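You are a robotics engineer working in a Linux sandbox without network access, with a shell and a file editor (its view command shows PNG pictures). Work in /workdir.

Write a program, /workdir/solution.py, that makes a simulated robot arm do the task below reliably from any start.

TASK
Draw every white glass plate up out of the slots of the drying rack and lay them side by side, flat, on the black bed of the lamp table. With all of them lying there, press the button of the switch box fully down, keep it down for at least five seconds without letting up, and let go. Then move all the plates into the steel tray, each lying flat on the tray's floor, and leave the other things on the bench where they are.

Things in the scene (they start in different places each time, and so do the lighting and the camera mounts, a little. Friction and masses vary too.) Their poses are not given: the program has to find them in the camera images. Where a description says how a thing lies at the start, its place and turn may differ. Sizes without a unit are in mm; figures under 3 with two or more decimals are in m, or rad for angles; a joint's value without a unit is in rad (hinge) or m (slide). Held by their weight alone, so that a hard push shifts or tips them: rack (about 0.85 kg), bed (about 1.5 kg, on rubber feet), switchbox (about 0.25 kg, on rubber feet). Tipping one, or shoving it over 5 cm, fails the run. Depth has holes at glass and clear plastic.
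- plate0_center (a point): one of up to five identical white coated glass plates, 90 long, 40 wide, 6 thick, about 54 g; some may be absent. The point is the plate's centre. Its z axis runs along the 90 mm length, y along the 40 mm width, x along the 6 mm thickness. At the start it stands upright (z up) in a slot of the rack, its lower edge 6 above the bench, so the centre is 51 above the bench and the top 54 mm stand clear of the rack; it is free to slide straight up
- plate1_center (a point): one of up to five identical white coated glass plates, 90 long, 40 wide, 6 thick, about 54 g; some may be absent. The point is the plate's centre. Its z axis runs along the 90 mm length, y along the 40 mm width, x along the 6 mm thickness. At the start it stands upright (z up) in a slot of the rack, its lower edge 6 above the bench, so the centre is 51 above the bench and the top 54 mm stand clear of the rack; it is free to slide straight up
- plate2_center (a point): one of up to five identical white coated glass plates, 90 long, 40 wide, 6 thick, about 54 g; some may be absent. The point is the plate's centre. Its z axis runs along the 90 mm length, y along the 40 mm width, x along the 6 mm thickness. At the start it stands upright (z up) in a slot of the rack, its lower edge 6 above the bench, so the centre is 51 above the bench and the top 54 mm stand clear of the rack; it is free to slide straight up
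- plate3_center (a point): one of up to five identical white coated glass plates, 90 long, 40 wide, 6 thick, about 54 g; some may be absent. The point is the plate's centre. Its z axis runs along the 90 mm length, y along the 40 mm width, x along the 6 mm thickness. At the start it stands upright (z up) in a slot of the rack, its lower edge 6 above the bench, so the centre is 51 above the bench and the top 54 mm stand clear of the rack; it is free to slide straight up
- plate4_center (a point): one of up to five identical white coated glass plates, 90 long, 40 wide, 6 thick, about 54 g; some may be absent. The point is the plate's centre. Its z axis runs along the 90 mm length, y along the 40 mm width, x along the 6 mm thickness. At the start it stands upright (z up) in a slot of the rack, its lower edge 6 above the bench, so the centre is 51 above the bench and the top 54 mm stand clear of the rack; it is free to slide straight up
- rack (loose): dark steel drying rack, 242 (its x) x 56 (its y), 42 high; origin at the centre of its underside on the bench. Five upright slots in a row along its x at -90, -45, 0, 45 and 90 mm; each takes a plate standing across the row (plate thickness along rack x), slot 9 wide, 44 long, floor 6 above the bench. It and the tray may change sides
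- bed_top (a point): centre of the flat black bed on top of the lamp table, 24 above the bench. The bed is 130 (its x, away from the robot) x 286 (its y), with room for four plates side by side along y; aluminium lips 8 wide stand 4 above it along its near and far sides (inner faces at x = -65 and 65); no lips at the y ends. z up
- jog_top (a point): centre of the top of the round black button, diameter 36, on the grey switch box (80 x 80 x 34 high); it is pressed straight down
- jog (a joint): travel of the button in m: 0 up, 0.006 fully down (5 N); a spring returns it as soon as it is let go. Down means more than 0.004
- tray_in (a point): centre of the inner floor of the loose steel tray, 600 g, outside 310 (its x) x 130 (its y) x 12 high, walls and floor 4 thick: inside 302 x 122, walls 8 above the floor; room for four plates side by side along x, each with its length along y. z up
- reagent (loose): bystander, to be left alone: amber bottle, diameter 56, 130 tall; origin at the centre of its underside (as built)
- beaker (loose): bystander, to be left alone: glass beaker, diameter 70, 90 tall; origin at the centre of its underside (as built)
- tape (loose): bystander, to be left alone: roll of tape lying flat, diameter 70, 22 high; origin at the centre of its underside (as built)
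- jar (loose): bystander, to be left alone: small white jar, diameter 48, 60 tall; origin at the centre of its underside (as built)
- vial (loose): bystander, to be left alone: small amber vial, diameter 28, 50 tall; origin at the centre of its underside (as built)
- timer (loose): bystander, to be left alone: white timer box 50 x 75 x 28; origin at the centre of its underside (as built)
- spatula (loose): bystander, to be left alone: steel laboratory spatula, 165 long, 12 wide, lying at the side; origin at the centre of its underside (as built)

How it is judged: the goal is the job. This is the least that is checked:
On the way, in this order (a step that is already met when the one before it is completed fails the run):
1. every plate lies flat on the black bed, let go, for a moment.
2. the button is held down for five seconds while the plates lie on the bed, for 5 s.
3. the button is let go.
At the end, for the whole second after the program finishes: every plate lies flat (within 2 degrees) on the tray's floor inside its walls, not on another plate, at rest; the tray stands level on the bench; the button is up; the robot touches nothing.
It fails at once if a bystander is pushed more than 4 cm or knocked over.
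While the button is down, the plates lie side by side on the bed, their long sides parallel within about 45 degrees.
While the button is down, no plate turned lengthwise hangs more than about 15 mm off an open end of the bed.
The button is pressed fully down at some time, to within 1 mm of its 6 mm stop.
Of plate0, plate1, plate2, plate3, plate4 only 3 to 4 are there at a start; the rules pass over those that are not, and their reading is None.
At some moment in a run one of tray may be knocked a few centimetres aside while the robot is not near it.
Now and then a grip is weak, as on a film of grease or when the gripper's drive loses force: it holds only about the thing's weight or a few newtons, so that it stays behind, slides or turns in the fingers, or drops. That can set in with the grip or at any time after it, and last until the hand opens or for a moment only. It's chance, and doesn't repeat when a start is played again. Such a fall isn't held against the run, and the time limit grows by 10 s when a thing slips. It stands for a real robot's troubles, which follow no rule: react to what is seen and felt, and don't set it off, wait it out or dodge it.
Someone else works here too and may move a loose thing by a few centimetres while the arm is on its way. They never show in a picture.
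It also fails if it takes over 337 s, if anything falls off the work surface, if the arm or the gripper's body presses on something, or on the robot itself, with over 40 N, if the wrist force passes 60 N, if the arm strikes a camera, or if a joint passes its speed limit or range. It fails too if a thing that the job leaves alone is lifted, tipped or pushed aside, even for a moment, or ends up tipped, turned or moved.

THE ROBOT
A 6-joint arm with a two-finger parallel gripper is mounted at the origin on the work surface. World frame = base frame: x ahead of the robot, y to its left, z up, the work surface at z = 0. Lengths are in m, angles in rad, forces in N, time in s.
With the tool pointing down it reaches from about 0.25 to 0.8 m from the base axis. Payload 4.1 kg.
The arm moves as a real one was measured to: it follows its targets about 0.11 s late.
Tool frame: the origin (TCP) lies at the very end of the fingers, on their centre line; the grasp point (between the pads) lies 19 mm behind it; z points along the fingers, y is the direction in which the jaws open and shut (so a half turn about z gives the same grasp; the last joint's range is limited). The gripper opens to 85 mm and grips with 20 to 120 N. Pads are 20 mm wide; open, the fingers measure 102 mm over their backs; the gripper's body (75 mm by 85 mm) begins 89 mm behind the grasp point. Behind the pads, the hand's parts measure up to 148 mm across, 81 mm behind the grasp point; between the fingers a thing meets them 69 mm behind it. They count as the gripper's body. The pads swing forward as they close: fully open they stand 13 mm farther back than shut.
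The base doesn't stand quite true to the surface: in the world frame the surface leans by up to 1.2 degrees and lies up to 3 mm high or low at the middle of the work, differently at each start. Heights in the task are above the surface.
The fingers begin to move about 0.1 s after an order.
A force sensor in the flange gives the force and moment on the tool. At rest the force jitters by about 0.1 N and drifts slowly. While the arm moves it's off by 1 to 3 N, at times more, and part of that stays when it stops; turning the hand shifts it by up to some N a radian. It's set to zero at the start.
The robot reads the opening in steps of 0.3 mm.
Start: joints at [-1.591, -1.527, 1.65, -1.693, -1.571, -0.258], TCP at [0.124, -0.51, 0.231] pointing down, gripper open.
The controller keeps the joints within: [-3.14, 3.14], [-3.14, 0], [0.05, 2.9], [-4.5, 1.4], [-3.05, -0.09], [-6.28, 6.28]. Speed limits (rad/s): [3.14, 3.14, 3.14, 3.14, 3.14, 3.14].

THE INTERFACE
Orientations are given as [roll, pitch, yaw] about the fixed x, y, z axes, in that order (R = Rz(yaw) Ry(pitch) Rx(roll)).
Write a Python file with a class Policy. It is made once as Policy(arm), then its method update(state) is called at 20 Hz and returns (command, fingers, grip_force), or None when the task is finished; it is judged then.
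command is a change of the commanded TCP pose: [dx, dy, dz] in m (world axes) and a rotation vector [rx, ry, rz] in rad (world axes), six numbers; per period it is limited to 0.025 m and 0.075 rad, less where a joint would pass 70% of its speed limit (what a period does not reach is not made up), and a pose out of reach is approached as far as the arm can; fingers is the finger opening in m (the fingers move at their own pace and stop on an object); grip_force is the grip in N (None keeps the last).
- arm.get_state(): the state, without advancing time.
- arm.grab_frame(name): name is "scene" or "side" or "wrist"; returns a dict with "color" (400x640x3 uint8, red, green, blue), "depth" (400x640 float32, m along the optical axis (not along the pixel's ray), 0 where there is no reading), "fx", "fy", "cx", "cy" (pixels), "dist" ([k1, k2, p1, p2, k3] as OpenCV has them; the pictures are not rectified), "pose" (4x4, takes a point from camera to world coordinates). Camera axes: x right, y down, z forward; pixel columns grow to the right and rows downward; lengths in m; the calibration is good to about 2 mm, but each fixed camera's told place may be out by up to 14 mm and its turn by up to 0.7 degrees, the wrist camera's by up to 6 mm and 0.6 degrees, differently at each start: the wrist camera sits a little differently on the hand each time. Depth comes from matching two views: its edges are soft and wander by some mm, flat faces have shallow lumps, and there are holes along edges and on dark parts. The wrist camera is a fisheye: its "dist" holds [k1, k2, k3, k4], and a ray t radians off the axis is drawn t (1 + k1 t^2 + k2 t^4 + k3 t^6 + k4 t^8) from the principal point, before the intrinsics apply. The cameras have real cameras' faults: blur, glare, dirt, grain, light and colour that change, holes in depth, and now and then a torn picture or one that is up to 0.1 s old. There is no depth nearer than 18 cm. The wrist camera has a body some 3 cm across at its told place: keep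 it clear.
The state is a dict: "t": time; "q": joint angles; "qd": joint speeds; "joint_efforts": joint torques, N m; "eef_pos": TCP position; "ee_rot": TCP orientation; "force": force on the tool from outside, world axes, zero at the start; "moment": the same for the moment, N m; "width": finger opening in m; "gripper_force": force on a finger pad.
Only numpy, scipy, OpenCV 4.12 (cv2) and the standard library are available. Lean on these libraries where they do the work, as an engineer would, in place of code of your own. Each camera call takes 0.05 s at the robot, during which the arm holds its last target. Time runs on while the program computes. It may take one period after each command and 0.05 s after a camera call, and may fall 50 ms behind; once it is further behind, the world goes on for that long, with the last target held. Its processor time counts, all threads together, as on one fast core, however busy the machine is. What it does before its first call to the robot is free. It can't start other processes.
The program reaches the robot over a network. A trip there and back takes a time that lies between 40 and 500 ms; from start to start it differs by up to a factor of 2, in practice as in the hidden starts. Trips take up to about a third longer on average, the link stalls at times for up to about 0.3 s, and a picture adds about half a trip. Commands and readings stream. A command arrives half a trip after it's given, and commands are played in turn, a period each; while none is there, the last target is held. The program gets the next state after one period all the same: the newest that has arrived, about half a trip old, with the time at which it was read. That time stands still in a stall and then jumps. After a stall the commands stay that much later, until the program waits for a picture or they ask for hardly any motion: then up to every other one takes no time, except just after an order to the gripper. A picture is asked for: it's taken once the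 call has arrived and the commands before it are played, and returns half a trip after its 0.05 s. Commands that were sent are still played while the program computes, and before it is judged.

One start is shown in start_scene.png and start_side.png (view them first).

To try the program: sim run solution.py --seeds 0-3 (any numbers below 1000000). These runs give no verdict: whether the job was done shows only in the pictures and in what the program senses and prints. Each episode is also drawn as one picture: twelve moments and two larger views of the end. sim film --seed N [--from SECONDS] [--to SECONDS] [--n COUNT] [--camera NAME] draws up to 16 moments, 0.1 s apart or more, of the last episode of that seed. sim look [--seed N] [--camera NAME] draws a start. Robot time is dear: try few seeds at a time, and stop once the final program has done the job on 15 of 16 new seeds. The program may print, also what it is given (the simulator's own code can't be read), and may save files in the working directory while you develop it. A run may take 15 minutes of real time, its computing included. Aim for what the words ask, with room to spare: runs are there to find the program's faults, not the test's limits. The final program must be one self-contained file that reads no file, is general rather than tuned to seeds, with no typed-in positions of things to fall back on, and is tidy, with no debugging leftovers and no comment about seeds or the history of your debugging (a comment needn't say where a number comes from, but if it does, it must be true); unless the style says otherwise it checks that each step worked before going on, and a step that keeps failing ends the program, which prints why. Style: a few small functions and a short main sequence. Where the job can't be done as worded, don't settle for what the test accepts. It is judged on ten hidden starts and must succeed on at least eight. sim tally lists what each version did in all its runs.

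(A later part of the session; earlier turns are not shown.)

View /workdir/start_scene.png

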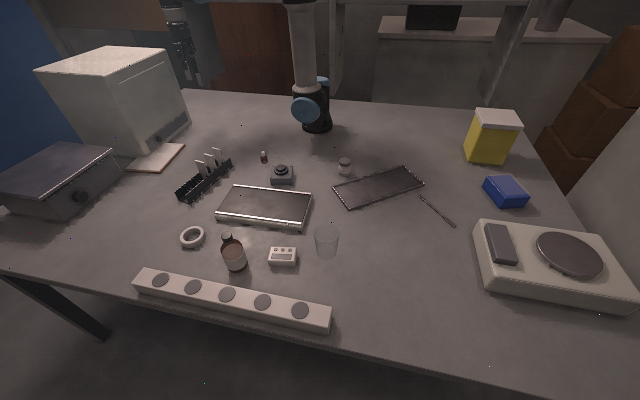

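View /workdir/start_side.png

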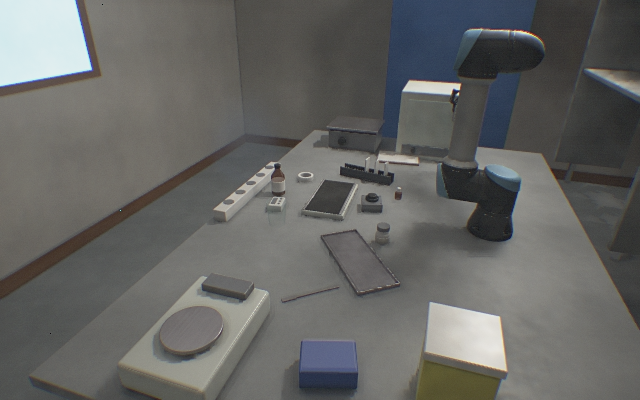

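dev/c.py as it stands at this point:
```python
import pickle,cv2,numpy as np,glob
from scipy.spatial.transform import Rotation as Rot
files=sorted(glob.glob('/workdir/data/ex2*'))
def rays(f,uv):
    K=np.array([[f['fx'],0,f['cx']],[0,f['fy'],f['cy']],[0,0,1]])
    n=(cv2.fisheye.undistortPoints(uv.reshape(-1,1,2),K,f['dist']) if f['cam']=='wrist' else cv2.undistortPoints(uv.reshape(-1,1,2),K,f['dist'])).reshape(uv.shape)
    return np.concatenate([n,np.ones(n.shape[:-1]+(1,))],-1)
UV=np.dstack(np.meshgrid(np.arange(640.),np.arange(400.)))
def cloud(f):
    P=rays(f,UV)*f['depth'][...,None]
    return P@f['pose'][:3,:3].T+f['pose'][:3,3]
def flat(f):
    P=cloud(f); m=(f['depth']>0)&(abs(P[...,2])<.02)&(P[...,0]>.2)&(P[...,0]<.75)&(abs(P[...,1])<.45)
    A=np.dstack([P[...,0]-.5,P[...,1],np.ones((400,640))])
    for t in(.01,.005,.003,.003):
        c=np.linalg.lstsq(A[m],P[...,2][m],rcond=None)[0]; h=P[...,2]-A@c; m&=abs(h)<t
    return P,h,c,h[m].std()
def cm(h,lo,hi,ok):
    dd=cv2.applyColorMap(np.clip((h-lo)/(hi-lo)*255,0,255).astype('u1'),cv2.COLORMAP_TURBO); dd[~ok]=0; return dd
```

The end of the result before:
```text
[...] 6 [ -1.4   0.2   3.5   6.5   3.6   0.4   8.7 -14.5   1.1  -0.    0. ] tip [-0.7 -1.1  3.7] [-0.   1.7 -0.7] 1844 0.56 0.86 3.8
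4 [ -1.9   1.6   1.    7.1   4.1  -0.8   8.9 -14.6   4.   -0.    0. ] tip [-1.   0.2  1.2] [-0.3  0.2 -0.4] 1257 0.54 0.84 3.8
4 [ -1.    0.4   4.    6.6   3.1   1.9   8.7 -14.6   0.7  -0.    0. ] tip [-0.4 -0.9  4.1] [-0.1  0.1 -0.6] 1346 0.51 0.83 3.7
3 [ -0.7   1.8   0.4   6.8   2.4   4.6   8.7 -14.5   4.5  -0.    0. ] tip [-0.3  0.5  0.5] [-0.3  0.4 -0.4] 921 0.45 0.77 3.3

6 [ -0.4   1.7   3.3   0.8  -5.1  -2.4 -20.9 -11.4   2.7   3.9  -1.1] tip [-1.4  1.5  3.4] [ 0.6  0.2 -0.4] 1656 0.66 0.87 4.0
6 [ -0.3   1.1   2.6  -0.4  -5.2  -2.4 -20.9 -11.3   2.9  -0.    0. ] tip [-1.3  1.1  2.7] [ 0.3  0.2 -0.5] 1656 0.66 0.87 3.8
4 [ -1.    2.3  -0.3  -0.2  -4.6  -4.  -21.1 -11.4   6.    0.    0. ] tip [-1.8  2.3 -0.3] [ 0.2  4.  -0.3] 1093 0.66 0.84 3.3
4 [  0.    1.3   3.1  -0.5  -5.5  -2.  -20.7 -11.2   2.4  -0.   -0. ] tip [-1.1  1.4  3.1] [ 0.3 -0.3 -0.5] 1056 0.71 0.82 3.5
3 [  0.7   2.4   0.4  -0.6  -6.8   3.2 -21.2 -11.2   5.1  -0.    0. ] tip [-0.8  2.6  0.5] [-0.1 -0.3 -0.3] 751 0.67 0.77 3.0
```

```bash
cd /workdir; python3 - <<'E'
import sys; sys.path.insert(0,'dev')
from c import *
np.set_printoptions(linewidth=200,suppress=True,precision=4)
fr,log=pickle.load(open(files[0],'rb'))
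def ik(p,R,L):
    a=R[:,2]; w=p-L*a; q1=np.arctan2(w[1],w[0])-np.arcsin(.1333/np.hypot(*w[:2])); e=np.array([np.cos(q1),np.sin(q1),0]); m=np.array([-e[1],e[0],0])
    b=np.cross(a,m); b/=np.linalg.norm(b); w1=w-.0997*b; r,z=w1@e,w1[2]-.1625
    q3=np.arccos((r*r+z*z-.425**2-.3922**2)/(2*.425*.3922)); q2=-np.arctan2(z,r)-np.arctan2(.3922*np.sin(q3),.425+.3922*np.cos(q3))
    q4=-np.arctan2(b[2],b@e)-np.pi/2-q2-q3; q5=-np.arccos(a@m); q6=np.arctan2(-b@R[:,1],b@R[:,0])
    return np.array([q1,q2,q3,q4,q5,q6])
from scipy.optimize import least_squares
S=[f['st'] for f in fr]
F=lambda L:np.array([ik(s['eef_pos'],Rot.from_euler('xyz',s['ee_rot']).as_matrix(),L)-s['q'] for s in S])
L=least_squares(lambda x:F(x[0])[:,:5].ravel(),[.27]).x[0]; print(L); print(F(L))
E
```

```text
0.30802494881416126
[[ 0.0014  0.0007 -0.0008  0.0001  0.      0.0014]
 [ 0.0015  0.0007 -0.0006 -0.0001  0.      0.0015]
 [ 0.0016  0.0007 -0.0006 -0.0002 -0.      0.0016]
 [ 0.0014  0.0007 -0.0006 -0.0001 -0.      0.0014]
 [ 0.0008  0.0003 -0.0005  0.0006  0.0001  0.0009]
 [ 0.0009 -0.0004  0.001  -0.0006  0.0004  0.0008]
 [ 0.0014  0.0006 -0.0006  0.0001  0.0001  0.0014]]
```

```bash
cd /workdir; cat > solution.py <<'E'
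"""Glass plates: drying rack -> lamp bed, hold the button down, lamp bed -> tray.

Everything is found in the wrist camera's depth pictures. Poses are 4x4 matrices in the
bench frame (z = height above the bench). A plate is always held by its two long edges; one
that stands upright is taken with the hand slanted, so that the opposite slant lays it flat.
Steps that take robot time are generators, which yield one command per period.
"""
from collections import namedtuple
from itertools import product

import cv2
import numpy as np
from scipy.optimize import least_squares
from scipy.spatial.transform import Rotation

cv2.setNumThreads(1)

PERIOD = 0.05
PLATE, THICKNESS, FEWEST_PLATES = (0.090, 0.040), 0.006, 3
SLOTS = (-0.102, -0.034, 0.034, 0.102)      # places for plates along the bed and the tray
BUTTON_TOP, BUTTON_TRAVEL, BUTTON_SECONDS = 0.056, 0.006, 6.5
WIDE, AROUND, GRIP_FORCE = 0.085, 0.058, 50  # finger openings, and the grip in N
PAD_HALF, PAD_SETBACK = 0.010, 0.0017        # setback: pad ends behind the TCP on a plate
MAX_TILT = np.radians(56)
REACH, CELL = 0.8, 0.003

# size: outline, long side first; band: heights that count as the thing; cut, top: height at
# which the outline is traced, and that of its upper edge; floor: where plates lie.
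Shape = namedtuple("Shape", "size band cut top floor")
SHAPES = {
    "bed": Shape((0.290, 0.160), (0.018, 0.035), 0.011, 0.021, 0.024),
    "tray": Shape((0.314, 0.134), (0.0022, 0.016), 0.0025, 0.010, 0.004),
    "box": Shape((0.080, 0.080), (0.028, 0.060), 0.017, 0.034, None),
    "rack": Shape((0.242, 0.056), (0.020, 0.102), None, 0.042, None),
}


class Failure(Exception):
    """A step cannot be completed; the message says why."""


# ---------------------------------------------------------------- geometry

def pose(x=0.0, y=0.0, z=0.0, roll=0.0, pitch=0.0, yaw=0.0):
    T = np.eye(4)
    T[:3, :3] = Rotation.from_euler("xyz", [roll, pitch, yaw]).as_matrix()
    T[:3, 3] = x, y, z
    return T


def coordinates(T, near_yaw=0.0):
    """x, y, z, roll, pitch, yaw of a hand pose, with a yaw that the last joint can reach."""
    roll, pitch, yaw = Rotation.from_matrix(T[:3, :3]).as_euler("xyz")
    yaw = min((y for y in yaw + 2 * np.pi * np.arange(-1, 2) if abs(y) < 4.3),
              key=lambda y: abs(y - near_yaw))
    return np.r_[T[:3, 3], roll % (2 * np.pi), pitch, yaw]


def apply(T, points):
    return points @ T[:3, :3].T + T[:3, 3]


def heading(T):
    return np.arctan2(T[1, 0], T[0, 0])


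def gap(A, B):
    return np.linalg.norm(A[:3, 3] - B[:3, 3])


def lattice(*axes):
    return np.array(list(product(*axes)), float)


def outside(points, rect, size):
    """How far points lie outside a rectangle (x, y, yaw); negative inside."""
    x, y = points[..., 0] - rect[0], points[..., 1] - rect[1]
    c, s = np.cos(rect[2]), np.sin(rect[2])
    return np.maximum(abs(c * x + s * y) - size[0] / 2, abs(c * y - s * x) - size[1] / 2)


def kinematics(hand):
    """Joint angles and the centres of elbow, wrist 1 and wrist 2; None if not safely reachable."""
    base, upper, fore, offset, wrist, tool = 0.1625, 0.425, 0.3922, 0.134, 0.0997, 0.308
    axis = hand[:3, 2]
    wrist2 = hand[:3, 3] - tool * axis
    if np.hypot(*wrist2[:2]) < 0.21:
        return None
    q1 = np.arctan2(wrist2[1], wrist2[0]) - np.arcsin(offset / np.hypot(*wrist2[:2]))
    ahead, left = np.array([np.cos(q1), np.sin(q1), 0]), np.array([-np.sin(q1), np.cos(q1), 0])
    link = np.cross(axis, left)
    link /= np.linalg.norm(link)
    wrist1 = wrist2 - wrist * link - offset * left
    r, z = wrist1 @ ahead, wrist1[2] - base
    q3 = np.arccos(np.clip((r * r + z * z - upper ** 2 - fore ** 2) / (2 * upper * fore), -1, 1))
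    if not 0.35 < q3 < 2.72:
        return None
    q2 = -np.arctan2(z, r) - np.arctan2(fore * np.sin(q3), upper + fore * np.cos(q3))
    q4 = -np.arctan2(link[2], link @ ahead) - np.pi / 2 - q2 - q3
    q6 = np.arctan2(-link @ hand[:3, 1], link @ hand[:3, 0])
    elbow = upper * np.cos(q2) * ahead + [0, 0, base - upper * np.sin(q2)]
    return np.array([q1, q2, q3, q4, -np.arccos(axis @ left), q6]), elbow, wrist1, wrist2


# ---------------------------------------------------------------- seeing

class View:
    """One wrist picture as a point per pixel (NaN in holes)."""

    def __init__(self, frame, rays):
        weight = cv2.GaussianBlur((frame["depth"] > 0).astype(np.float32), (0, 0), 1.0)
        depth = cv2.GaussianBlur(frame["depth"], (0, 0), 1.0) / np.maximum(weight, 1e-6)
        depth[weight < 0.3] = 9.0
        self.solid = depth - cv2.erode(depth, np.ones((5, 5))) < 0.02 * depth  # not on a soft edge
        depth[weight < 0.3] = np.nan
        self.local = rays * depth[..., None]
        self.grey = cv2.blur(frame["color"].mean(2), (3, 3))
        self.told = frame["pose"]

    def place(self, bench, mount):
        self.camera = np.linalg.inv(bench) @ self.told @ mount
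        self.points = apply(self.camera, self.local)
        return self


def pixel_rays(frame):
    K = np.array([[frame["fx"], 0, frame["cx"]], [0, frame["fy"], frame["cy"]], [0, 0, 1]])
    rows, cols = frame["depth"].shape
    pixels = np.dstack(np.meshgrid(np.arange(cols), np.arange(rows))).astype(float)
    flat = cv2.fisheye.undistortPoints(pixels.reshape(-1, 1, 2), K, np.asarray(frame["dist"]))
    return np.dstack([flat.reshape(rows, cols, 2), np.ones((rows, cols))])


def crossings(points, level):
    """The places between neighbouring pixels at which the image `level` passes zero."""
    found = []
    for a, b in ((np.s_[:-1], np.s_[1:]), (np.s_[:, :-1], np.s_[:, 1:])):
        m = level[a] * level[b] < 0
        share = (level[a][m] / (level[a][m] - level[b][m]))[:, None]
        found.append(points[a][m] * (1 - share) + points[b][m] * share)
    return np.concatenate(found)


def outline_error(edge, eye, rect, size, top):
    """By how much the rays from eye through edge points miss the silhouette of a slab."""
    ray = eye - edge
    at_top = edge + ray * (top - edge[:, 2:]) / ray[:, 2:]
    return np.minimum(outside(edge, rect, size), outside(at_top, rect, size))


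def fit_outline(edge, eye, rect, size, top):
    """Refine a rectangle on edge points; also returns the points that agree with it."""
    edge = edge[abs(outside(edge, rect, size)) < 0.009]
    fit = least_squares(
        lambda r: np.r_[outline_error(edge, eye, r, size, top), (r - rect) * [1, 1, 0.05]],
        rect, loss="cauchy", f_scale=0.0012, x_scale=[1, 1, 20], max_nfev=20)
    return fit.x, edge[abs(fit.fun[:-3]) < 0.0025]


def match_rectangle(xy, votes, size, yaws, cell):
    """The rectangle that best covers the votes for it (+1) and not those against (-1)."""
    low = xy.min(0) - 0.03
    index = ((xy - low) / cell).astype(int)
    shape = index.max(0) + int(0.03 / cell)
    index = np.ravel_multi_index(index.T, shape)
    grid = np.bincount(index, votes, shape.prod()) / np.bincount(index, None, shape.prod()).clip(1)
    n = int((np.hypot(*size) / 2 + 0.012) / cell)
    offsets = np.moveaxis(np.mgrid[-n:n + 1, -n:n + 1], 0, -1) * cell
    best = -np.inf, None
    for yaw in yaws:
        d = outside(offsets, (0, 0, yaw), size)
        body, ring = d < 0, (d >= 0) & (d < 0.012)
        score = cv2.filter2D(grid.reshape(shape), -1, body / body.sum() - 0.5 * ring / ring.sum(),
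                             borderType=cv2.BORDER_CONSTANT)
        if score.max() > best[0]:
            at = np.unravel_index(score.argmax(), shape)
            best = score.max(), np.r_[low + (np.array(at) + 0.5) * cell, yaw]
    return best


def find_fixture(name, points, near=None):
    """Rough (x, y, yaw) of a fixture, anywhere in reach or close to `near`; None if not seen."""
    shape = SHAPES[name]
    if near is None:
        keep, yaws = np.hypot(*points[:, :2].T) < REACH, np.arange(0, np.pi, 0.07)
    else:
        keep, yaws = outside(points, near, shape.size) < 0.08, near[2] + np.arange(-6, 7) * 0.06
    points = points[keep & (points[:, 2] > -0.01)]
    if len(points) < 500:
        return None
    votes = np.where((points[:, 2] > shape.band[0]) & (points[:, 2] < shape.band[1]), 1.0, -1.0)
    score, rect = match_rectangle(points[:, :2], votes, shape.size, yaws, 0.004)
    return rect if score > 0.45 else None


def fit_plane(points, start, tolerances):
    """Frame (z = normal) of the plane through points[start], refitted to all points close to it."""
    for tolerance in tolerances:
        centre = points[start].mean(0)
        axes = np.linalg.eigh(np.cov(points[start].T))[1]
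        start = abs((points - centre) @ axes[:, 0]) < tolerance
    T = np.eye(4)
    T[:3] = np.c_[axes[:, 2], np.cross(axes[:, 0], axes[:, 2]), axes[:, 0], centre]
    return T


def facing(T, eye):
    """The frame T, turned over if need be so that its z axis is on the side of eye."""
    return T if (eye - T[:3, 3]) @ T[:3, 2] > 0 else T @ pose(roll=np.pi)


def calibrate(views, rects):
    """The bench's pose and the wrist camera's mount error that make all the views agree."""
    names, ground, edges = ("bed", "box"), [], []
    for i, view in enumerate(views):
        P = view.points
        bare = (abs(P[..., 2]) < 0.003) & (np.hypot(P[..., 0], P[..., 1]) < REACH)
        bare &= outside(P, rects["tray"], SHAPES["tray"].size) > 0.01
        ground.append(view.local[bare][::bare.sum() // 400])
        for k, name in enumerate(names):
            edge = crossings(view.local, P[..., 2] - SHAPES[name].cut)
            close = abs(outside(apply(view.camera, edge), rects[name], SHAPES[name].size)) < 0.012
            edges.append((i, k, SHAPES[name], edge[close][::2]))

    def residuals(x):
        to_bench, mount = np.linalg.inv(pose(0, 0, *x[6:9])), pose(*x[:6])
        cameras = [to_bench @ view.told @ mount for view in views]
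        parts = [apply(camera, g)[:, 2] for camera, g in zip(cameras, ground)]
        parts += [outline_error(apply(cameras[i], edge), cameras[i][:3, 3], x[9 + 3 * k:12 + 3 * k],
                                shape.size, shape.top) for i, k, shape, edge in edges]
        return np.concatenate(parts + [x[:6] * [0.3, 0.3, 3, 0.1, 0.1, 0.1]])

    x = np.r_[np.zeros(9), rects["bed"], rects["box"]]
    for loss in ("soft_l1", "cauchy"):
        x = least_squares(residuals, x, loss=loss, f_scale=0.001, x_scale="jac", max_nfev=15).x
    return pose(0, 0, *x[6:9]), pose(*x[:6])


def fit_plate(points, eye, face):
    """The plate whose face lies in the plane z = 0 of the frame `face`, or None if it is none."""
    to_face = np.linalg.inv(face)
    P, eye = apply(to_face, points), apply(to_face, eye)
    level = P[..., 2]
    with np.errstate(divide="ignore", invalid="ignore"):
        hits = eye + (P - eye) * (eye[2] / (eye[2] - level))[..., None]
    close = (np.hypot(hits[..., 0], hits[..., 1]) < 0.09) & (level < 0.003)
    votes = np.where(level[close] > -0.003, 1.0, -1.0)
    rect = match_rectangle(hits[close][:, :2], votes, PLATE, np.arange(0, np.pi, 0.1), CELL)[1]
    edge = crossings(P, level + THICKNESS / 2)
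    rect, edge = fit_outline(edge, eye, rect, PLATE, 0.0)
    plate = pose(rect[0], rect[1], -THICKNESS / 2, yaw=rect[2])
    inner = votes[outside(hits[close], rect, PLATE) < -0.004]
    along, across = apply(np.linalg.inv(plate), edge)[:, :2].T
    sides = [len(np.unique(along[side * across > 0.016] // 0.004)) for side in (-1, 1)]
    end = len(np.unique(across[abs(along) > 0.041] // 0.004))
    if len(inner) < 100 or inner.mean() < 0.85 or min(sides) < 4 or end < 5:
        return None
    return face @ plate


def find_plates(view, rects, centre, radius):
    """Plates in any pose within radius of centre: light, flat patches with a plate's outline."""
    P, eye = view.points, view.camera[:3, 3]
    height = P[..., 2]
    near = np.hypot(P[..., 0] - centre[0], P[..., 1] - centre[1]) < radius
    bench_grey = np.median(view.grey[abs(height) < 0.003])
    todo = near & (height > 0.0035) & (height < 0.25) & (view.grey > 0.5 * bench_grey)
    for name in ("bed", "tray"):
        shape = SHAPES[name]
        todo &= (outside(P, rects[name], shape.size) > 0.003) | (height > shape.floor + 0.0035)
    plates = []
    for _ in range(16):
        room = cv2.distanceTransform(todo.astype(np.uint8), cv2.DIST_L2, 3) * view.local[..., 2]
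        row, col = np.unravel_index(np.nanargmax(room), room.shape)
        if room[row, col] < 1.8:    # pixels times metres: about 6 mm
            break
        window = np.s_[max(row - 120, 0):row + 120, max(col - 120, 0):col + 120]
        Q, free = P[window], todo[window]
        distance = np.linalg.norm(Q - P[row, col], axis=2)
        seed, around = free & (distance < 0.012), free & (distance < 0.04)
        free[max(min(row, 120) - 5, 0):min(row, 120) + 6, max(min(col, 120) - 5, 0):min(col, 120) + 6] = False
        if seed.sum() < 20:
            continue
        face = facing(fit_plane(Q[around], seed[around], (0.002, 0.0015, 0.0015, 0.0015)), eye)
        plate = fit_plate(Q, eye, face)
        if plate is None:
            free[(abs((Q - face[:3, 3]) @ face[:3, 2]) < 0.003) & (distance < 0.04)] = False
            free[seed] = False
            continue
        own = apply(np.linalg.inv(plate), Q)
        free[(outside(own, (0, 0, 0), PLATE) < 0.005) & (abs(own[..., 2]) < 0.008)] = False
        if all(gap(plate, other) > 0.005 for other in plates):
            plates.append(plate)
    return plates


class HeightMap:
    """What stands on the bench, as last seen."""
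    LOW, SHAPE = np.array([-0.1, -0.8]), (400, 534)

    def __init__(self):
        self.seen = np.full(self.SHAPE, np.nan, np.float32)

    def cells(self, points):
        index = ((points[..., :2] - self.LOW) / CELL).astype(int).clip(0, np.array(self.SHAPE) - 1)
        return index[..., 0], index[..., 1]

    def update(self, points):
        points = points[(points[:, 2] < 0.25) & (np.hypot(*points[:, :2].T) > 0.2)]
        fresh = np.full(self.SHAPE, np.nan, np.float32)
        np.fmax.at(fresh, self.cells(points), points[:, 2].clip(0).astype(np.float32))
        self.seen = np.where(np.isnan(fresh), self.seen, fresh)
        known = np.nan_to_num(self.seen)
        disc = cv2.getStructuringElement(cv2.MORPH_ELLIPSE, (17, 17))
        # Glass gives no depth: a wide blank patch is taken for a beaker, and a bottle's
        # shoulders are filled in around its cap.
        blank = cv2.morphologyEx(np.isnan(self.seen).astype(np.float32), cv2.MORPH_OPEN, disc)
        tall = cv2.dilate(np.where(known > 0.115, known, 0), disc)
        self.fine = known
        self.coarse = cv2.dilate(np.maximum.reduce([known, 0.095 * blank, tall]), np.ones((5, 5)))

    def clearance(self, points, fine=False):
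        return (points[:, 2] - (self.fine if fine else self.coarse)[self.cells(points)]).min()


# ---------------------------------------------------------------- planning

CAMERA = np.array([0.079, -0.010, -0.189])
FINGERS = lattice((-0.01, -0.005, 0, 0.005, 0.01), np.outer((-1, 1), (0.029, 0.033, 0.037)).ravel(),
                  (-0.002, -0.012, -0.024, -0.036))
BODY = np.concatenate([
    lattice((-0.018, 0, 0.018), (-0.06, -0.045, 0.045, 0.06), (-0.055, -0.07)),
    lattice((-0.018, 0, 0.018), np.linspace(-0.074, 0.074, 11), (-0.09, -0.11)),
    lattice(np.linspace(-0.038, 0.038, 6), np.linspace(-0.043, 0.043, 7), np.arange(-0.108, -0.26, -0.02)),
    CAMERA + lattice(*[(-0.016, 0, 0.016)] * 3)])
UNDERSIDE = np.array([[r * np.cos(a), r * np.sin(a), -np.sqrt(0.065 ** 2 - r * r)]
                      for r in (0.02, 0.04, 0.06) for a in np.arange(0, 6.28, 0.45)])
SWING = lattice(np.linspace(-0.05, 0.05, 8), np.linspace(-0.05, 0.05, 8), (-0.07,))


def arm_clearance(hand, heights):
    """Height of hand and arm over what stands below; -1 if the arm can't take this pose."""
    arm = kinematics(hand)
    if arm is None or -hand[2, 2] < np.cos(MAX_TILT):
        return -1.0
    _, elbow, wrist1, wrist2 = arm
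    joints = np.r_[np.linspace(elbow, wrist1, 12), np.linspace(wrist1, wrist2, 4)]
    if np.linalg.norm(joints[:-2] - apply(hand, CAMERA), axis=1).min() < 0.085:
        return -1.0
    housings = (joints[8:, None] + UNDERSIDE).reshape(-1, 3)
    return heights.clearance(np.r_[apply(hand, BODY), housings[np.hypot(*housings[:, :2].T) > 0.27]])


def hover(hand):
    """Where the hand waits before going to `hand`, with the spot in the camera's view."""
    return pose(z=0.03) @ hand @ pose(z=-0.06)


def choose(options, heights, current):
    """The cheapest of (cost, hand pose) that is reachable and clear; None if there is none."""
    best_cost, best = np.inf, None
    for cost, hand in options:
        cost += 0.15 * Rotation.from_matrix(hand[:3, :3].T @ current[:3, :3]).magnitude()
        if cost > best_cost:
            continue
        body = min(arm_clearance(hand, heights), arm_clearance(hover(hand), heights))
        fingers = heights.clearance(apply(hand, FINGERS), fine=True)
        cost += 100 * max(0, 0.02 - body) + 1000 * max(0, -0.0025 - fingers)
        if body > 0.002 and fingers > -0.008 and cost < best_cost:
            best_cost, best = cost, hand
    return best_cost, best


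def grasps(plate):
    """(cost, hand pose) for the ways of taking a plate by its long edges."""
    steep = abs(plate[2, 0]) > 0.7
    for over, turn, slant, along, spin in product(
            (0, np.pi), (0, np.pi), (45, 40, 50) if steep else (0, 40),
            (0.015, 0.026) if steep else (0, 0.015, 0.03), (0, np.pi)):
        a = np.radians(slant)
        proud = 0.001 if steep else -0.001      # pad corner beyond the plate's far face
        tip = pose(along - PAD_HALF * np.cos(a) * (slant > 0), 0,
                   PAD_HALF * np.sin(a) - THICKNESS / 2 - proud, np.pi, a)
        hand = plate @ pose(roll=over, yaw=turn) @ tip @ pose(z=PAD_SETBACK, yaw=spin)
        if -hand[2, 2] > np.cos(MAX_TILT):
            awkward = abs(slant - 45) / 20 + 0.8 * (spin > 0) if steep else slant / 20
            yield awkward + 60 * along, hand


def placements(slot, held):
    """(cost, hand pose) for laying the plate at `held` in the hand onto slot."""
    for over, turn in product((0, np.pi), (0, np.pi)):
        hand = slot @ pose(roll=over, yaw=turn) @ np.linalg.inv(held)
        lowest = hand[2, 3] - PAD_HALF * abs(hand[2, 0]) - PAD_SETBACK * hand[2, 2]
        hand[2, 3] += max(0, slot[2, 3] - THICKNESS / 2 - lowest)
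        yield 0.0, hand


def viewpoint(target, yaw, tilt, distance):
    """Hand pose that shows target in the part of the picture which the fingers leave free."""
    return pose(*target, np.pi, tilt, yaw) @ pose(*-(CAMERA + [0, 0, distance]))


def slots(name, rect):
    z = SHAPES[name].floor + THICKNESS / 2
    return [pose(rect[0], rect[1], z, yaw=rect[2]) @ pose(x, yaw=np.pi / 2) for x in SLOTS]


def in_place(plate, slot):
    """Whether a plate lies flat, near enough to slot to leave finger room beside it."""
    T = np.linalg.inv(slot) @ plate
    return (abs(T[2, 2]) > np.cos(0.045) and abs(T[1, 0]) < 0.14
            and all(abs(T[:3, 3]) < [0.017, 0.009, 0.002]))


# ---------------------------------------------------------------- moving

class Robot:
    def __init__(self, arm):
        self.arm, self.state = arm, arm.get_state()
        self.bench, self.mount, self.rays = np.eye(4), np.eye(4), None
        self.target = coordinates(pose(*self.state["eef_pos"], *self.state["ee_rot"]))  # world frame
        self.opening = WIDE

    @property
    def hand(self):
        return np.linalg.inv(self.bench) @ pose(*self.target)

    @property
    def measured(self):
        return np.linalg.inv(self.bench) @ pose(*self.state["eef_pos"], *self.state["ee_rot"])

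    def step(self, target):
        turn = Rotation.from_euler("xyz", target[3:]) * Rotation.from_euler("xyz", self.target[3:]).inv()
        command = np.r_[target[:3] - self.target[:3], turn.as_rotvec()]
        self.target = target
        return command, self.opening, GRIP_FORCE

    def wait(self, seconds, until=lambda: False):
        for _ in range(round(seconds / PERIOD)):
            yield self.step(self.target)
            if until():
                return True
        return False

    def settle(self):
        yield from self.wait(2.0, lambda: gap(self.hand, self.measured) < 0.0006
                             and abs(self.state["qd"]).max() < 0.01)

    def move(self, hand, speed=0.3):
        """Straight move, slow enough for every joint; speed is the mean in m/s."""
        start = self.target
        change = coordinates(self.bench @ hand, start[5]) - start
        arms = [kinematics(pose(*start + u * change)) for u in np.linspace(0, 1, 11)]
        rates = [10 * abs((b[0] - a[0] + np.pi) % (2 * np.pi) - np.pi).max() if a and b else 3.0
                 for a, b in zip(arms, arms[1:])]
        length = np.linalg.norm(change[:3])
        seconds = max(length / speed, 1.5 * np.sqrt(length), 1.5 * max(rates) / 1.9,
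                      1.5 * np.linalg.norm(change[3:]) / 1.35)
        for u in np.linspace(0, 1, int(seconds / PERIOD) + 3)[1:]:
            yield self.step(start + change * u * u * (3 - 2 * u))

    def force(self):
        """Mean force on the resting hand."""
        yield from self.settle()
        readings = []
        for _ in range(3):
            yield self.step(self.target)
            readings.append(self.state["force"])
        return np.mean(readings, 0)

    def feel(self, hand, speed, limit):
        """Creep towards a pose; stops and returns True if it meets a force of limit."""
        rest = yield from self.force()
        start = self.target
        change = coordinates(self.bench @ hand, start[5]) - start
        steps = int(np.linalg.norm(change[:3]) / speed / PERIOD) + 1
        for i in range(1, steps + 40):
            yield self.step(start + change * min(i / steps, 1))
            if -(self.state["force"] - rest) @ change[:3] > limit * np.linalg.norm(change[:3]):
                yield self.step(np.r_[self.state["eef_pos"], self.target[3:]])
                return True
            if i > steps and gap(self.hand, self.measured) < 0.0002:
                break
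        return False

    def fingers(self, opening):
        """Open or close, and wait until the fingers have stopped."""
        self.opening, widths = opening, {}

        def stopped():
            widths[self.state["t"]] = self.state["width"]
            seen = list(widths.values())
            return abs(seen[-1] - opening) < 0.002 or (
                len(seen) > 4 and np.ptp(seen[-4:]) < 0.0004 and abs(seen[-1] - seen[0]) > 0.003)
        yield from self.wait(2.5, stopped)

    def holds_plate(self):
        return abs(self.state["width"] - PLATE[1]) < 0.004

    def look(self):
        yield from self.wait(0.35)
        frame = self.arm.grab_frame("wrist")
        yield self.step(self.target)
        if self.rays is None:
            self.rays = pixel_rays(frame)
        return View(frame, self.rays).place(self.bench, self.mount)


# ---------------------------------------------------------------- the job

class Policy:
    def __init__(self, arm):
        self.robot, self.heights = Robot(arm), HeightMap()
        self.rects, self.count = {}, FEWEST_PLATES
        self.job = self.main()

    def update(self, state):
        self.robot.state = state
        try:
            return next(self.job, None)
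        except Failure as failure:
            print(f"Stopped at {state['t']:.0f} s: {failure}")
            return None

    def main(self):
        yield from self.survey()
        yield from self.touch_bed()
        yield from self.move_plates("rack", "bed")
        yield from self.hold_button()
        yield from self.move_plates("bed", "tray")
        print(f"Done: {self.count} plates lie in the tray.")

    def survey(self):
        """Look over the bench, find the fixtures, and calibrate the camera on them."""
        robot, views = self.robot, []
        for y, yaw in ((-0.15, -1.5), (-0.2, 0), (0.2, 0), (0.12, 1.5)):
            yield from robot.move(viewpoint((0.52, y, 0), yaw, 0, 0.54))
            view = yield from robot.look()
            P = view.points[::4, ::4].reshape(-1, 3)
            P = P[(abs(P[:, 2]) < 0.025) & (np.hypot(*P[:, :2].T) < REACH)]
            plane = fit_plane(P, abs(P[:, 2] - np.median(P[:, 2])) < 0.01, (0.004, 0.003, 0.002, 0.002))
            nx, ny, nz = facing(plane, view.camera[:3, 3])[:3, 2]
            views.append(view.place(pose(0, 0, plane[:3, 3] @ (nx, ny, nz) / nz, -ny, nx), robot.mount))
        points = np.concatenate([view.points[view.solid] for view in views])
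        for name in SHAPES:
            self.rects[name] = find_fixture(name, points)
            if self.rects[name] is None:
                raise Failure(f"the {name} is not to be seen")
        robot.bench, robot.mount = calibrate(views, self.rects)
        for view in views:
            self.heights.update(view.place(robot.bench, robot.mount).points[view.solid])

    def touch_bed(self):
        """The pictures leave the camera's height on the hand open; one touch settles it."""
        robot, top = self.robot, SHAPES["bed"].floor
        robot.opening = 0.0
        yield from self.inspect("bed")
        above = pose(*self.rects["bed"][:2], top + 0.010, np.pi, 0, heading(robot.hand))
        yield from robot.move(above, 0.15)
        if not (yield from robot.feel(pose(z=-0.02) @ above, 0.005, 3.0)):
            raise Failure("the bed was not felt where it was seen")
        error = robot.hand[2, 3] - top
        robot.bench = robot.bench @ pose(z=error)
        robot.mount = pose(*error * np.array([0, 0.26, -0.966])) @ robot.mount
        yield from robot.move(pose(z=0.02) @ above)

    def travel(self, hand, carrying=False):
        """Up, across and down, no higher than it takes to clear everything on the way."""
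        robot = self.robot
        start = coordinates(robot.hand, robot.target[5])
        end = coordinates(hand, start[5])

        def clear(c):
            T = pose(*c)
            below = c[:3] + SWING if carrying else apply(T, FINGERS)
            return min(arm_clearance(T, self.heights), self.heights.clearance(below)) > 0.012

        for floor in np.arange(min(start[2], end[2]), 0.36, 0.02):
            a, b = start.copy(), end.copy()
            a[2], b[2] = max(a[2], floor), max(b[2], floor)
            if all(clear(c) for c in np.linspace(a, b, 16)):
                break
        else:
            raise Failure("there is no clear way to the next pose")
        for waypoint in (a, b, end):
            if not np.allclose(pose(*waypoint), robot.hand, atol=1e-5):
                yield from robot.move(pose(*waypoint), 0.25 if carrying else 0.3)

    def observe(self, name=None):
        """Take a picture, and bring the height map and the named fixture's place up to date."""
        view = yield from self.robot.look()
        loose = view.solid & (np.linalg.norm(view.points - self.robot.hand[:3, 3], axis=2) > 0.075)
        self.heights.update(view.points[loose])
        rect = name and find_fixture(name, view.points[loose], self.rects[name])
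        if rect is not None:
            shape = SHAPES[name]
            if shape.cut:
                edge = crossings(view.points, view.points[..., 2] - shape.cut)
                rect = fit_outline(edge, view.camera[:3, 3], rect, shape.size, shape.top)[0]
            self.rects[name] = rect
        return view

    def inspect(self, name):
        """Look at a fixture as a whole; returns the plates on and beside it."""
        x, y, yaw = self.rects[name]
        if name == "rack":      # from one end, to see the faces of the plates
            views = [viewpoint((x, y, 0.07), yaw + k * np.pi, 0.65, 0.35) for k in (0, 1)]
        else:
            views = [viewpoint((x, y, 0.02), yaw + k * np.pi / 2, 0, 0.36) for k in (1, 3)]
        hand = choose([(0.0, view) for view in views], self.heights, self.robot.hand)[1]
        if hand is None:
            raise Failure(f"the arm can't get a view of the {name}")
        yield from self.travel(hand)
        view = yield from self.observe(name)
        return find_plates(view, self.rects, self.rects[name], 0.2)

    def search(self, wanted):
        """Look around the bench for plates that were dropped."""
        for x, y in ((0.42, -0.3), (0.42, 0), (0.42, 0.3), (0.62, 0.25), (0.62, 0), (0.62, -0.25)):
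            yield from self.travel(viewpoint((x, y, 0), 0, 0, 0.4))
            view = yield from self.observe()
            plates = list(filter(wanted, find_plates(view, self.rects, (x, y), 0.28)))
            if plates:
                return plates
        raise Failure("a plate is missing")

    def move_plates(self, source, goal):
        """Move plates until every one is seen lying in its place on goal."""
        def astray(plate):
            return not any(in_place(plate, slot) for slot in slots(goal, self.rects[goal]))

        there = []
        for _ in range(10):
            placed = sum(not astray(plate) for plate in there)
            todo = [p for p in there if astray(p) and abs(p[2, 2]) > 0.7
                    and outside(p[:3, 3], self.rects[goal], SHAPES[goal].size) < 0.02]
            if not todo:
                todo = list(filter(astray, (yield from self.inspect(source))))
                self.count = max(self.count, placed + len(todo))
            if not todo and placed >= self.count:
                return
            if not todo:
                todo = yield from self.search(astray)
            plate = yield from self.pick(todo)
            if plate is not None:
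                yield from self.lay(plate, goal, there)
            there = yield from self.inspect(goal)
        raise Failure(f"the plates keep failing to get onto the {goal}")

    def pick(self, plates):
        """Lift the easiest of the plates; returns its former pose and its pose in the hand."""
        robot = self.robot
        robot.opening = AROUND
        for _ in range(3):
            plans = [choose(grasps(plate), self.heights, robot.hand) + (plate,) for plate in plates]
            _, hand, plate = min(plans, key=lambda plan: plan[0])
            if hand is None:
                raise Failure("no plate can be reached with room for the fingers")
            if len(plates) == 1 and gap(hover(hand), robot.hand) < 0.012 and hand[:3, 0] @ robot.hand[:3, 0] > 0.98:
                break
            yield from self.travel(hover(hand))
            view = yield from self.observe()
            plates = sorted(find_plates(view, self.rects, plate[:3, 3], 0.11), key=lambda p: gap(p, plate))[:1]
            if not plates:
                return None
        else:
            return None
        yield from robot.move(hand @ pose(z=-0.012), 0.12)
        if (yield from robot.feel(hand, 0.02, 6.0)):
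            yield from robot.move(hover(hand), 0.12)
            return None
        yield from robot.fingers(0.0)
        if not robot.holds_plate():
            yield from robot.fingers(AROUND)
            yield from robot.move(hover(hand), 0.12)
            return None
        yield from robot.move(pose(z=0.085) @ hand, 0.08)
        yield from robot.settle()
        return (plate, np.linalg.inv(hand) @ plate) if robot.holds_plate() else None

    def lay(self, picked, goal, there):
        """Lay the held plate on a free slot of goal."""
        robot, (origin, held) = self.robot, picked
        others = [p for p in there if gap(p, origin) > 0.02]
        spots = slots(goal, self.rects[goal])
        order = sorted(range(len(spots)), key=lambda i: (
            any(gap(spots[i], p) < 0.055 for p in others), -gap(spots[i], origin)))

        def plan():
            for i in order:
                hand = choose(placements(slots(goal, self.rects[goal])[i], held), self.heights, robot.hand)[1]
                if hand is not None:
                    return hand
            raise Failure(f"there is no room for the hand on the {goal}")

        yield from self.travel(hover(plan()), carrying=True)
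        view = yield from self.observe(goal)
        if not robot.holds_plate():
            return
        for plate in find_plates(view, self.rects, robot.hand[:3, 3], 0.09):
            print("in hand", np.round((np.linalg.inv(held) @ np.linalg.inv(robot.hand) @ plate)[:3] * 1000).ravel())
        hand = plan()
        yield from robot.move(pose(z=0.007) @ hand, 0.1)
        touched = yield from robot.feel(pose(z=-0.003) @ hand, 0.007, 2.5)
        print("lay", touched, np.round((robot.hand - hand)[:3, 3] * 1000, 1))
        yield from robot.fingers(AROUND)
        yield from robot.move(robot.hand @ pose(z=-0.05), 0.1)

    def hold_button(self):
        robot = self.robot
        robot.opening = 0.0
        yield from self.travel(viewpoint((*self.rects["box"][:2], 0.04), 0, 0, 0.28))
        yield from self.observe("box")
        above = pose(*self.rects["box"][:2], BUTTON_TOP + 0.005, np.pi)
        yield from self.travel(pose(z=0.02) @ above)
        yield from robot.move(above, 0.1)
        rest = yield from robot.force()
        yield from robot.move(pose(z=-0.009) @ above, 0.01)
        for _ in range(12):
            push = ((yield from robot.force()) - rest)[2]
            print("push", robot.hand[2, 3], robot.measured[2, 3], push)
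            if push > 10:
                break
            yield from robot.move(pose(z=-0.0004) @ robot.hand)
        yield from robot.wait(BUTTON_SECONDS)
        yield from robot.move(pose(z=0.03) @ above, 0.05)
E
cat > dev/tail.py <<'E'


# ---- dev logging
import pickle, time, traceback, os
np.set_printoptions(linewidth=200, suppress=True, precision=4)
_Base=Policy
class _Arm:
    def __init__(s,arm,p): s.a=arm; s.p=p
    def get_state(s): return s.a.get_state()
    def grab_frame(s,n):
        f=s.a.grab_frame(n); r=s.p.robot; g=dict(f); g.update(st=dict(r.state),bench=r.bench.copy(),mount=r.mount.copy(),hand=r.hand,rects=dict(s.p.rects),cam=n,stack=[x.name for x in traceback.extract_stack()][-6:-2]); s.p.fr.append(g); return f
def _wrap(name):
    f=getattr(_Base,name)
    def g(self,*a,**k):
        t=self.robot.state['t']; r=yield from f(self,*a,**k)
        d=''
        if name in('inspect','search'): d=str([x for x in a if isinstance(x,str)])+' '+' '.join('(%.0f %.0f %.1f nz%.3f)'%(*(p[:3,3]*1000),p[2,2]) for p in r)
        if name=='pick': d='FAILED' if r is None else 'ok'
        if name=='survey': d=str({k:np.round(v,3).tolist() for k,v in self.rects.items()})
        if name=='touch_bed': d=str(np.round(self.robot.mount[:3,3]*1000,1))
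        print('%5.1f-%5.1f f%d %s %s'%(t,self.robot.state['t'],len(self.fr)-1,name,d)); return r
    return g
class Policy(_Base):
    def __init__(s,arm):
        s.fr=[]; s.log=[]; super().__init__(_Arm(arm,s))
    def update(s,st):
        try: c=super().update(st)
        except Exception: print(traceback.format_exc()); c=None
        r=s.robot; s.log.append(np.r_[st['t'],st['eef_pos'],st['force'],st['width'],st['gripper_force'],r.target,r.opening,st['q']])
        if c is None:
            fn='/workdir/data/run_%d.pkl'%(time.time_ns()//1000%10**10); print(fn); pickle.dump((s.fr,np.array(s.log)),open(fn,'wb'))
        return c
for _n in ('survey','touch_bed','inspect','search','pick','lay','hold_button'): setattr(Policy,_n,_wrap(_n))
E
cat > dev/go.sh <<'E'
cd /workdir; cat solution.py dev/tail.py > dev/logged.py; sim run dev/logged.py --seeds $1
E
cat > dev/t1.py <<'E'
import sys,time,glob,pickle; sys.path.insert(0,'/workdir')
from solution import *
np.set_printoptions(linewidth=200, suppress=True, precision=3)
for fn in sorted(glob.glob('data/ex2*')):
    fr,_=pickle.load(open(fn,'rb')); rays=pixel_rays(fr[1]); views=[]; t=time.time()
    for f in fr[1:4]:
        view=View(f,rays).place(np.eye(4),np.eye(4))
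        P = view.points[::4, ::4].reshape(-1, 3)
        P = P[(abs(P[:, 2]) < 0.025) & (np.hypot(*P[:, :2].T) < REACH)]
        plane = fit_plane(P, abs(P[:, 2] - np.median(P[:, 2])) < 0.01, (0.004, 0.003, 0.002, 0.002))
        nx, ny, nz = facing(plane, view.camera[:3, 3])[:3, 2]
        views.append(view.place(pose(0, 0, plane[:3, 3] @ (nx, ny, nz) / nz, -ny, nx), np.eye(4)))
    pts=np.concatenate([v.points[v.solid] for v in views]); t1=time.time()
    rects={n:find_fixture(n,pts) for n in SHAPES}; t2=time.time()
    b,m=calibrate(views,rects); t3=time.time()
    print(rects,m[:3,3]*1000,round(t1-t,2),round(t2-t1,2),round(t3-t2,2))
    for f in fr[1:]:
        t=time.time();v=View(f,rays).place(b,m); pl=find_plates(v,rects,rects['rack'],.2); print('   ',[p[:3,3] for p in pl],round(time.time()-t,2))
E
OMP_NUM_THREADS=1 python3 dev/t1.py
```

```text
{'bed': array([ 0.641, -0.001,  1.61 ]), 'tray': array([0.485, 0.283, 0.28 ]), 'box': array([ 0.449, -0.097,  1.96 ]), 'rack': array([0.589, 0.015, 1.61 ])} [1.631 1.083 0.003] 1.09 6.82 0.29
    [] 1.18
    [] 0.79
    [] 0.94
    [] 1.62
    [] 1.05
    [] 0.82
{'bed': array([0.611, 0.02 , 1.61 ]), 'tray': array([0.555, 0.368, 2.73 ]), 'box': array([0.447, 0.096, 0.   ]), 'rack': array([ 0.563, -0.004,  1.61 ])} [-3.542 -2.26  -0.004] 0.37 6.56 0.45
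    [] 1.43
    [] 1.09
    [] 1.26
    [] 1.07
    [] 0.88
    [] 0.7
{'bed': array([ 0.634, -0.076,  1.54 ]), 'tray': array([ 0.59 , -0.348,  2.66 ]), 'box': array([0.482, 0.008, 0.   ]), 'rack': array([ 0.586, -0.096,  1.54 ])} [ 3.242 -0.811 -0.002] 0.2 7.36 0.46
    [] 1.65
    [] 1.71
    [array([ 0.495, -0.02 ,  0.034])] 2.08
    [] 2.69
    [] 1.26
    [] 1.19
{'bed': array([0.689, 0.007, 1.54 ]), 'tray': array([0.509, 0.399, 1.12 ]), 'box': array([ 0.529, -0.001,  0.07 ]), 'rack': array([0.637, 0.039, 1.47 ])} [-2.825  4.869  0.004] 0.24 7.8 0.35
    [] 1.73
    [] 1.44
    [] 1.62
    [] 1.75
    [] 0.96
    [] 0.95
{'bed': array([0.611, 0.047, 1.61 ]), 'tray': array([0.575, 0.395, 0.7  ]), 'box': array([ 0.503, -0.161,  2.66 ]), 'rack': array([0.563, 0.023, 1.61 ])} [-0.46   1.785  0.004] 0.23 6.86 0.31
    [] 0.94
    [] 0.91
    [] 0.26
    [] 0.71
    [] 0.75
    [] 2.27
{'bed': array([0.691, 0.051, 1.54 ]), 'tray': array([ 0.391, -0.209,  2.73 ]), 'box': array([ 0.515, -0.009,  0.07 ]), 'rack': array([0.639, 0.027, 1.54 ])} [0.61  2.297 0.004] 0.17 7.89 0.27
    [] 1.81
    [] 1.2
    [] 1.13
    [] 1.38
    [] 1.05
    [] 1.14
```

```bash
cd /workdir; python3 - <<'E'
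s=open('solution.py').read()
s=s.replace('(0.020, 0.102), None','(0.031, 0.102), None')
s=s.replace('''    n = int((np.hypot(*size) / 2 + 0.012) / cell)''','''    grid = grid.reshape(shape).astype(np.float32)
    n = int((np.hypot(*size) / 2 + 0.012) / cell)''')
s=s.replace('''        score = cv2.filter2D(grid.reshape(shape), -1, body / body.sum() - 0.5 * ring / ring.sum(),
                             borderType=cv2.BORDER_CONSTANT)
''','''        kernel = (body / body.sum() - 0.5 * ring / ring.sum()).astype(np.float32)
        score = cv2.filter2D(grid, -1, kernel, borderType=cv2.BORDER_CONSTANT)
''')
s=s.replace("shape.size, yaws, 0.004)","shape.size, yaws, 0.005)")
s=s.replace("np.arange(0, np.pi, 0.1), CELL","np.arange(0, np.pi, 0.157), CELL")
s=s.replace("np.ones((rows, cols))])","np.ones((rows, cols))]).astype(np.float32)")
s=s.replace("    return points @ T[:3, :3].T + T[:3, 3]","    T = T.astype(points.dtype)\n    return (points.reshape(-1, 3) @ T[:3, :3].T + T[:3, 3]).reshape(points.shape)")
s=s.replace('''    inner = votes[outside(hits[close], rect, PLATE) < -0.004]
''','''    d = outside(hits[close], rect, PLATE)
    inner, ring = votes[d < -0.004], votes[(d > 0.004) & (d < 0.009)]
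''')
s=s.replace("if len(inner) < 100 or inner.mean() < 0.85 or min(sides) < 4 or end < 5:","if min(sides) < 4 or end < 5 or len(inner) < 100 or inner.mean() < 0.85 or ring.sum() > -0.3 * len(ring):")
open('solution.py','w').write(s)
E
OMP_NUM_THREADS=1 python3 -m cProfile -s tottime dev/t1.py | head -70
```

```text
{'bed': array([ 0.638, -0.005,  1.61 ]), 'tray': array([0.483, 0.285, 0.28 ]), 'box': array([ 0.448, -0.1  ,  2.03 ]), 'rack': None} [-0.891 -1.637  0.154] 0.28 5.0 0.58
         648765 function calls (632471 primitive calls) in 6.811 seconds

   Ordered by: internal time

   ncalls  tottime  percall  cumtime  percall filename:lineno(function)
      180    4.659    0.026    4.659    0.026 {filter2D}
     3253    0.217    0.000    0.234    0.000 solution.py:59(apply)
     4509    0.157    0.000    0.171    0.000 solution.py:76(outside)
      952    0.133    0.000    0.133    0.000 {method 'reduce' of 'numpy.ufunc' objects}
        4    0.086    0.022    4.923    1.231 solution.py:161(match_rectangle)
        1    0.079    0.079    6.813    6.813 t1.py:1(<module>)
    88/85    0.076    0.001    0.085    0.001 {built-in method _imp.create_dynamic}
      488    0.073    0.000    0.073    0.000 {built-in method marshal.loads}
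        4    0.072    0.018    4.996    1.249 solution.py:183(find_fixture)
     2160    0.067    0.000    0.200    0.000 solution.py:145(outline_error)
     4277    0.055    0.000    0.055    0.000 {method 'astype' of 'numpy.ndarray' objects}
      725    0.043    0.000    0.060    0.000 solution.py:44(pose)
      360    0.041    0.000    0.410    0.001 solution.py:227(residuals)
      967    0.032    0.000    0.032    0.000 {method 'read' of '_io.BufferedReader' objects}
        2    0.032    0.016    0.032    0.016 _shape_base_impl.py:676(dstack)
        6    0.032    0.005    0.032    0.005 solution.py:135(crossings)
       40    0.032    0.001    0.032    0.001 {built-in method builtins.compile}
    88/56    0.023    0.000    0.325    0.006 {built-in method _imp.exec_dynamic}
        1    0.021    0.021    0.021    0.021 {undistortPoints}
        1    0.021    0.021    0.581    0.581 solution.py:214(calibrate)
      968    0.018    0.000    0.018    0.000 {built-in method _io.open_code}
        4    0.018    0.004    0.053    0.013 solution.py:111(__init__)
       20    0.017    0.001    0.021    0.001 _decomp_svd.py:16(svd)
     2586    0.017    0.000    0.017    0.000 {built-in method posix.stat}
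     9191    0.015    0.000    0.015    0.000 {built-in method builtins.abs}
  711/673    0.015    0.000    0.047    0.000 {built-in method builtins.__build_class__}
      367    0.013    0.000    0.024    0.000 _linalg.py:557(inv)
        1    0.012    0.012    0.012    0.012 {built-in method _pickle.load}
      242    0.012    0.000    0.012    0.000 {built-in method builtins.eval}
    40051    0.012    0.000    0.013    0.000 {built-in method builtins.isinstance}
  697/112    0.012    0.000    0.032    0.000 _parser.py:511(_parse)
     1033    0.011    0.000    0.054    0.000 <frozen importlib._bootstrap_external>:1621(find_spec)
      488    0.011    0.000    0.085    0.000 <frozen importlib._bootstrap_external>:779(_compile_bytecode)
     6578    0.010    0.000    0.010    0.000 {method 'reshape' of 'numpy.ndarray' objects}
63832/62515    0.010    0.000    0.011    0.000 {built-in method builtins.len}
      559    0.009    0.000    0.013    0.000 functools.py:36(update_wrapper)
 1287/112    0.009    0.000    0.021    0.000 _compiler.py:37(_compile)
       22    0.009    0.000    0.407    0.019 _numdiff.py:663(_dense_difference)
      134    0.009    0.000    0.016    0.000 inspect.py:900(cleandoc)
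      976    0.008    0.000    0.024    0.000 <frozen importlib._bootstrap>:304(acquire)
     1656    0.008    0.000    0.017    0.000 _docscrape.py:168(_is_at_section)
       70    0.008    0.000    0.008    0.000 {built-in method posix.listdir}
     1825    0.008    0.000    0.008    0.000 {method 'sub' of 're.Pattern' objects}
    510/1    0.008    0.000    6.813    6.813 {built-in method builtins.exec}
     5478    0.008    0.000    0.013    0.000 <frozen importlib._bootstrap_external>:131(_path_join)
     1108    0.007    0.000    0.007    0.000 {method 'findall' of 're.Pattern' objects}
     2182    0.007    0.000    0.020    0.000 _docscrape.py:67(read_to_condition)
      489    0.007    0.000    0.199    0.000 <frozen importlib._bootstrap_external>:1090(get_code)
 4397/113    0.007    0.000    0.016    0.000 copy.py:119(deepcopy)
        8    0.007    0.001    0.007    0.001 {GaussianBlur}
    28884    0.006    0.000    0.006    0.000 {method 'append' of 'list' objects}
      737    0.006    0.000    0.008    0.000 _twodim_base_impl.py:176(eye)
    15302    0.006    0.000    0.007    0.000 {built-in method builtins.getattr}
      624    0.006    0.000    0.006    0.000 <frozen importlib._bootstrap>:232(__init__)
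      622    0.006    0.000    0.074    0.000 <frozen importlib._bootstrap>:1240(_find_spec)
    628/3    0.006    0.000    0.864    0.288 <frozen importlib._bootstrap>:1349(_find_and_load)
    23967    0.006    0.000    0.006    0.000 {method 'strip' of 'str' objects}
       71    0.006    0.000    2.420    0.034 __init__.py:1(<module>)
    10314    0.005    0.000    0.006    0.000 {method 'join' of 'str' objects}
        3    0.005    0.002    0.014    0.005 solution.py:198(fit_plane)
     2623    0.005    0.000    0.067    0.000 __init__.py:330(_compile)
      330    0.005    0.000    0.394    0.001 _numdiff.py:871(__call__)
      969    0.005    0.000    0.005    0.000 {method '__exit__' of '_io._IOBase' objects}
     1108    0.005    0.000    0.023    0.000 textwrap.py:419(dedent)
```

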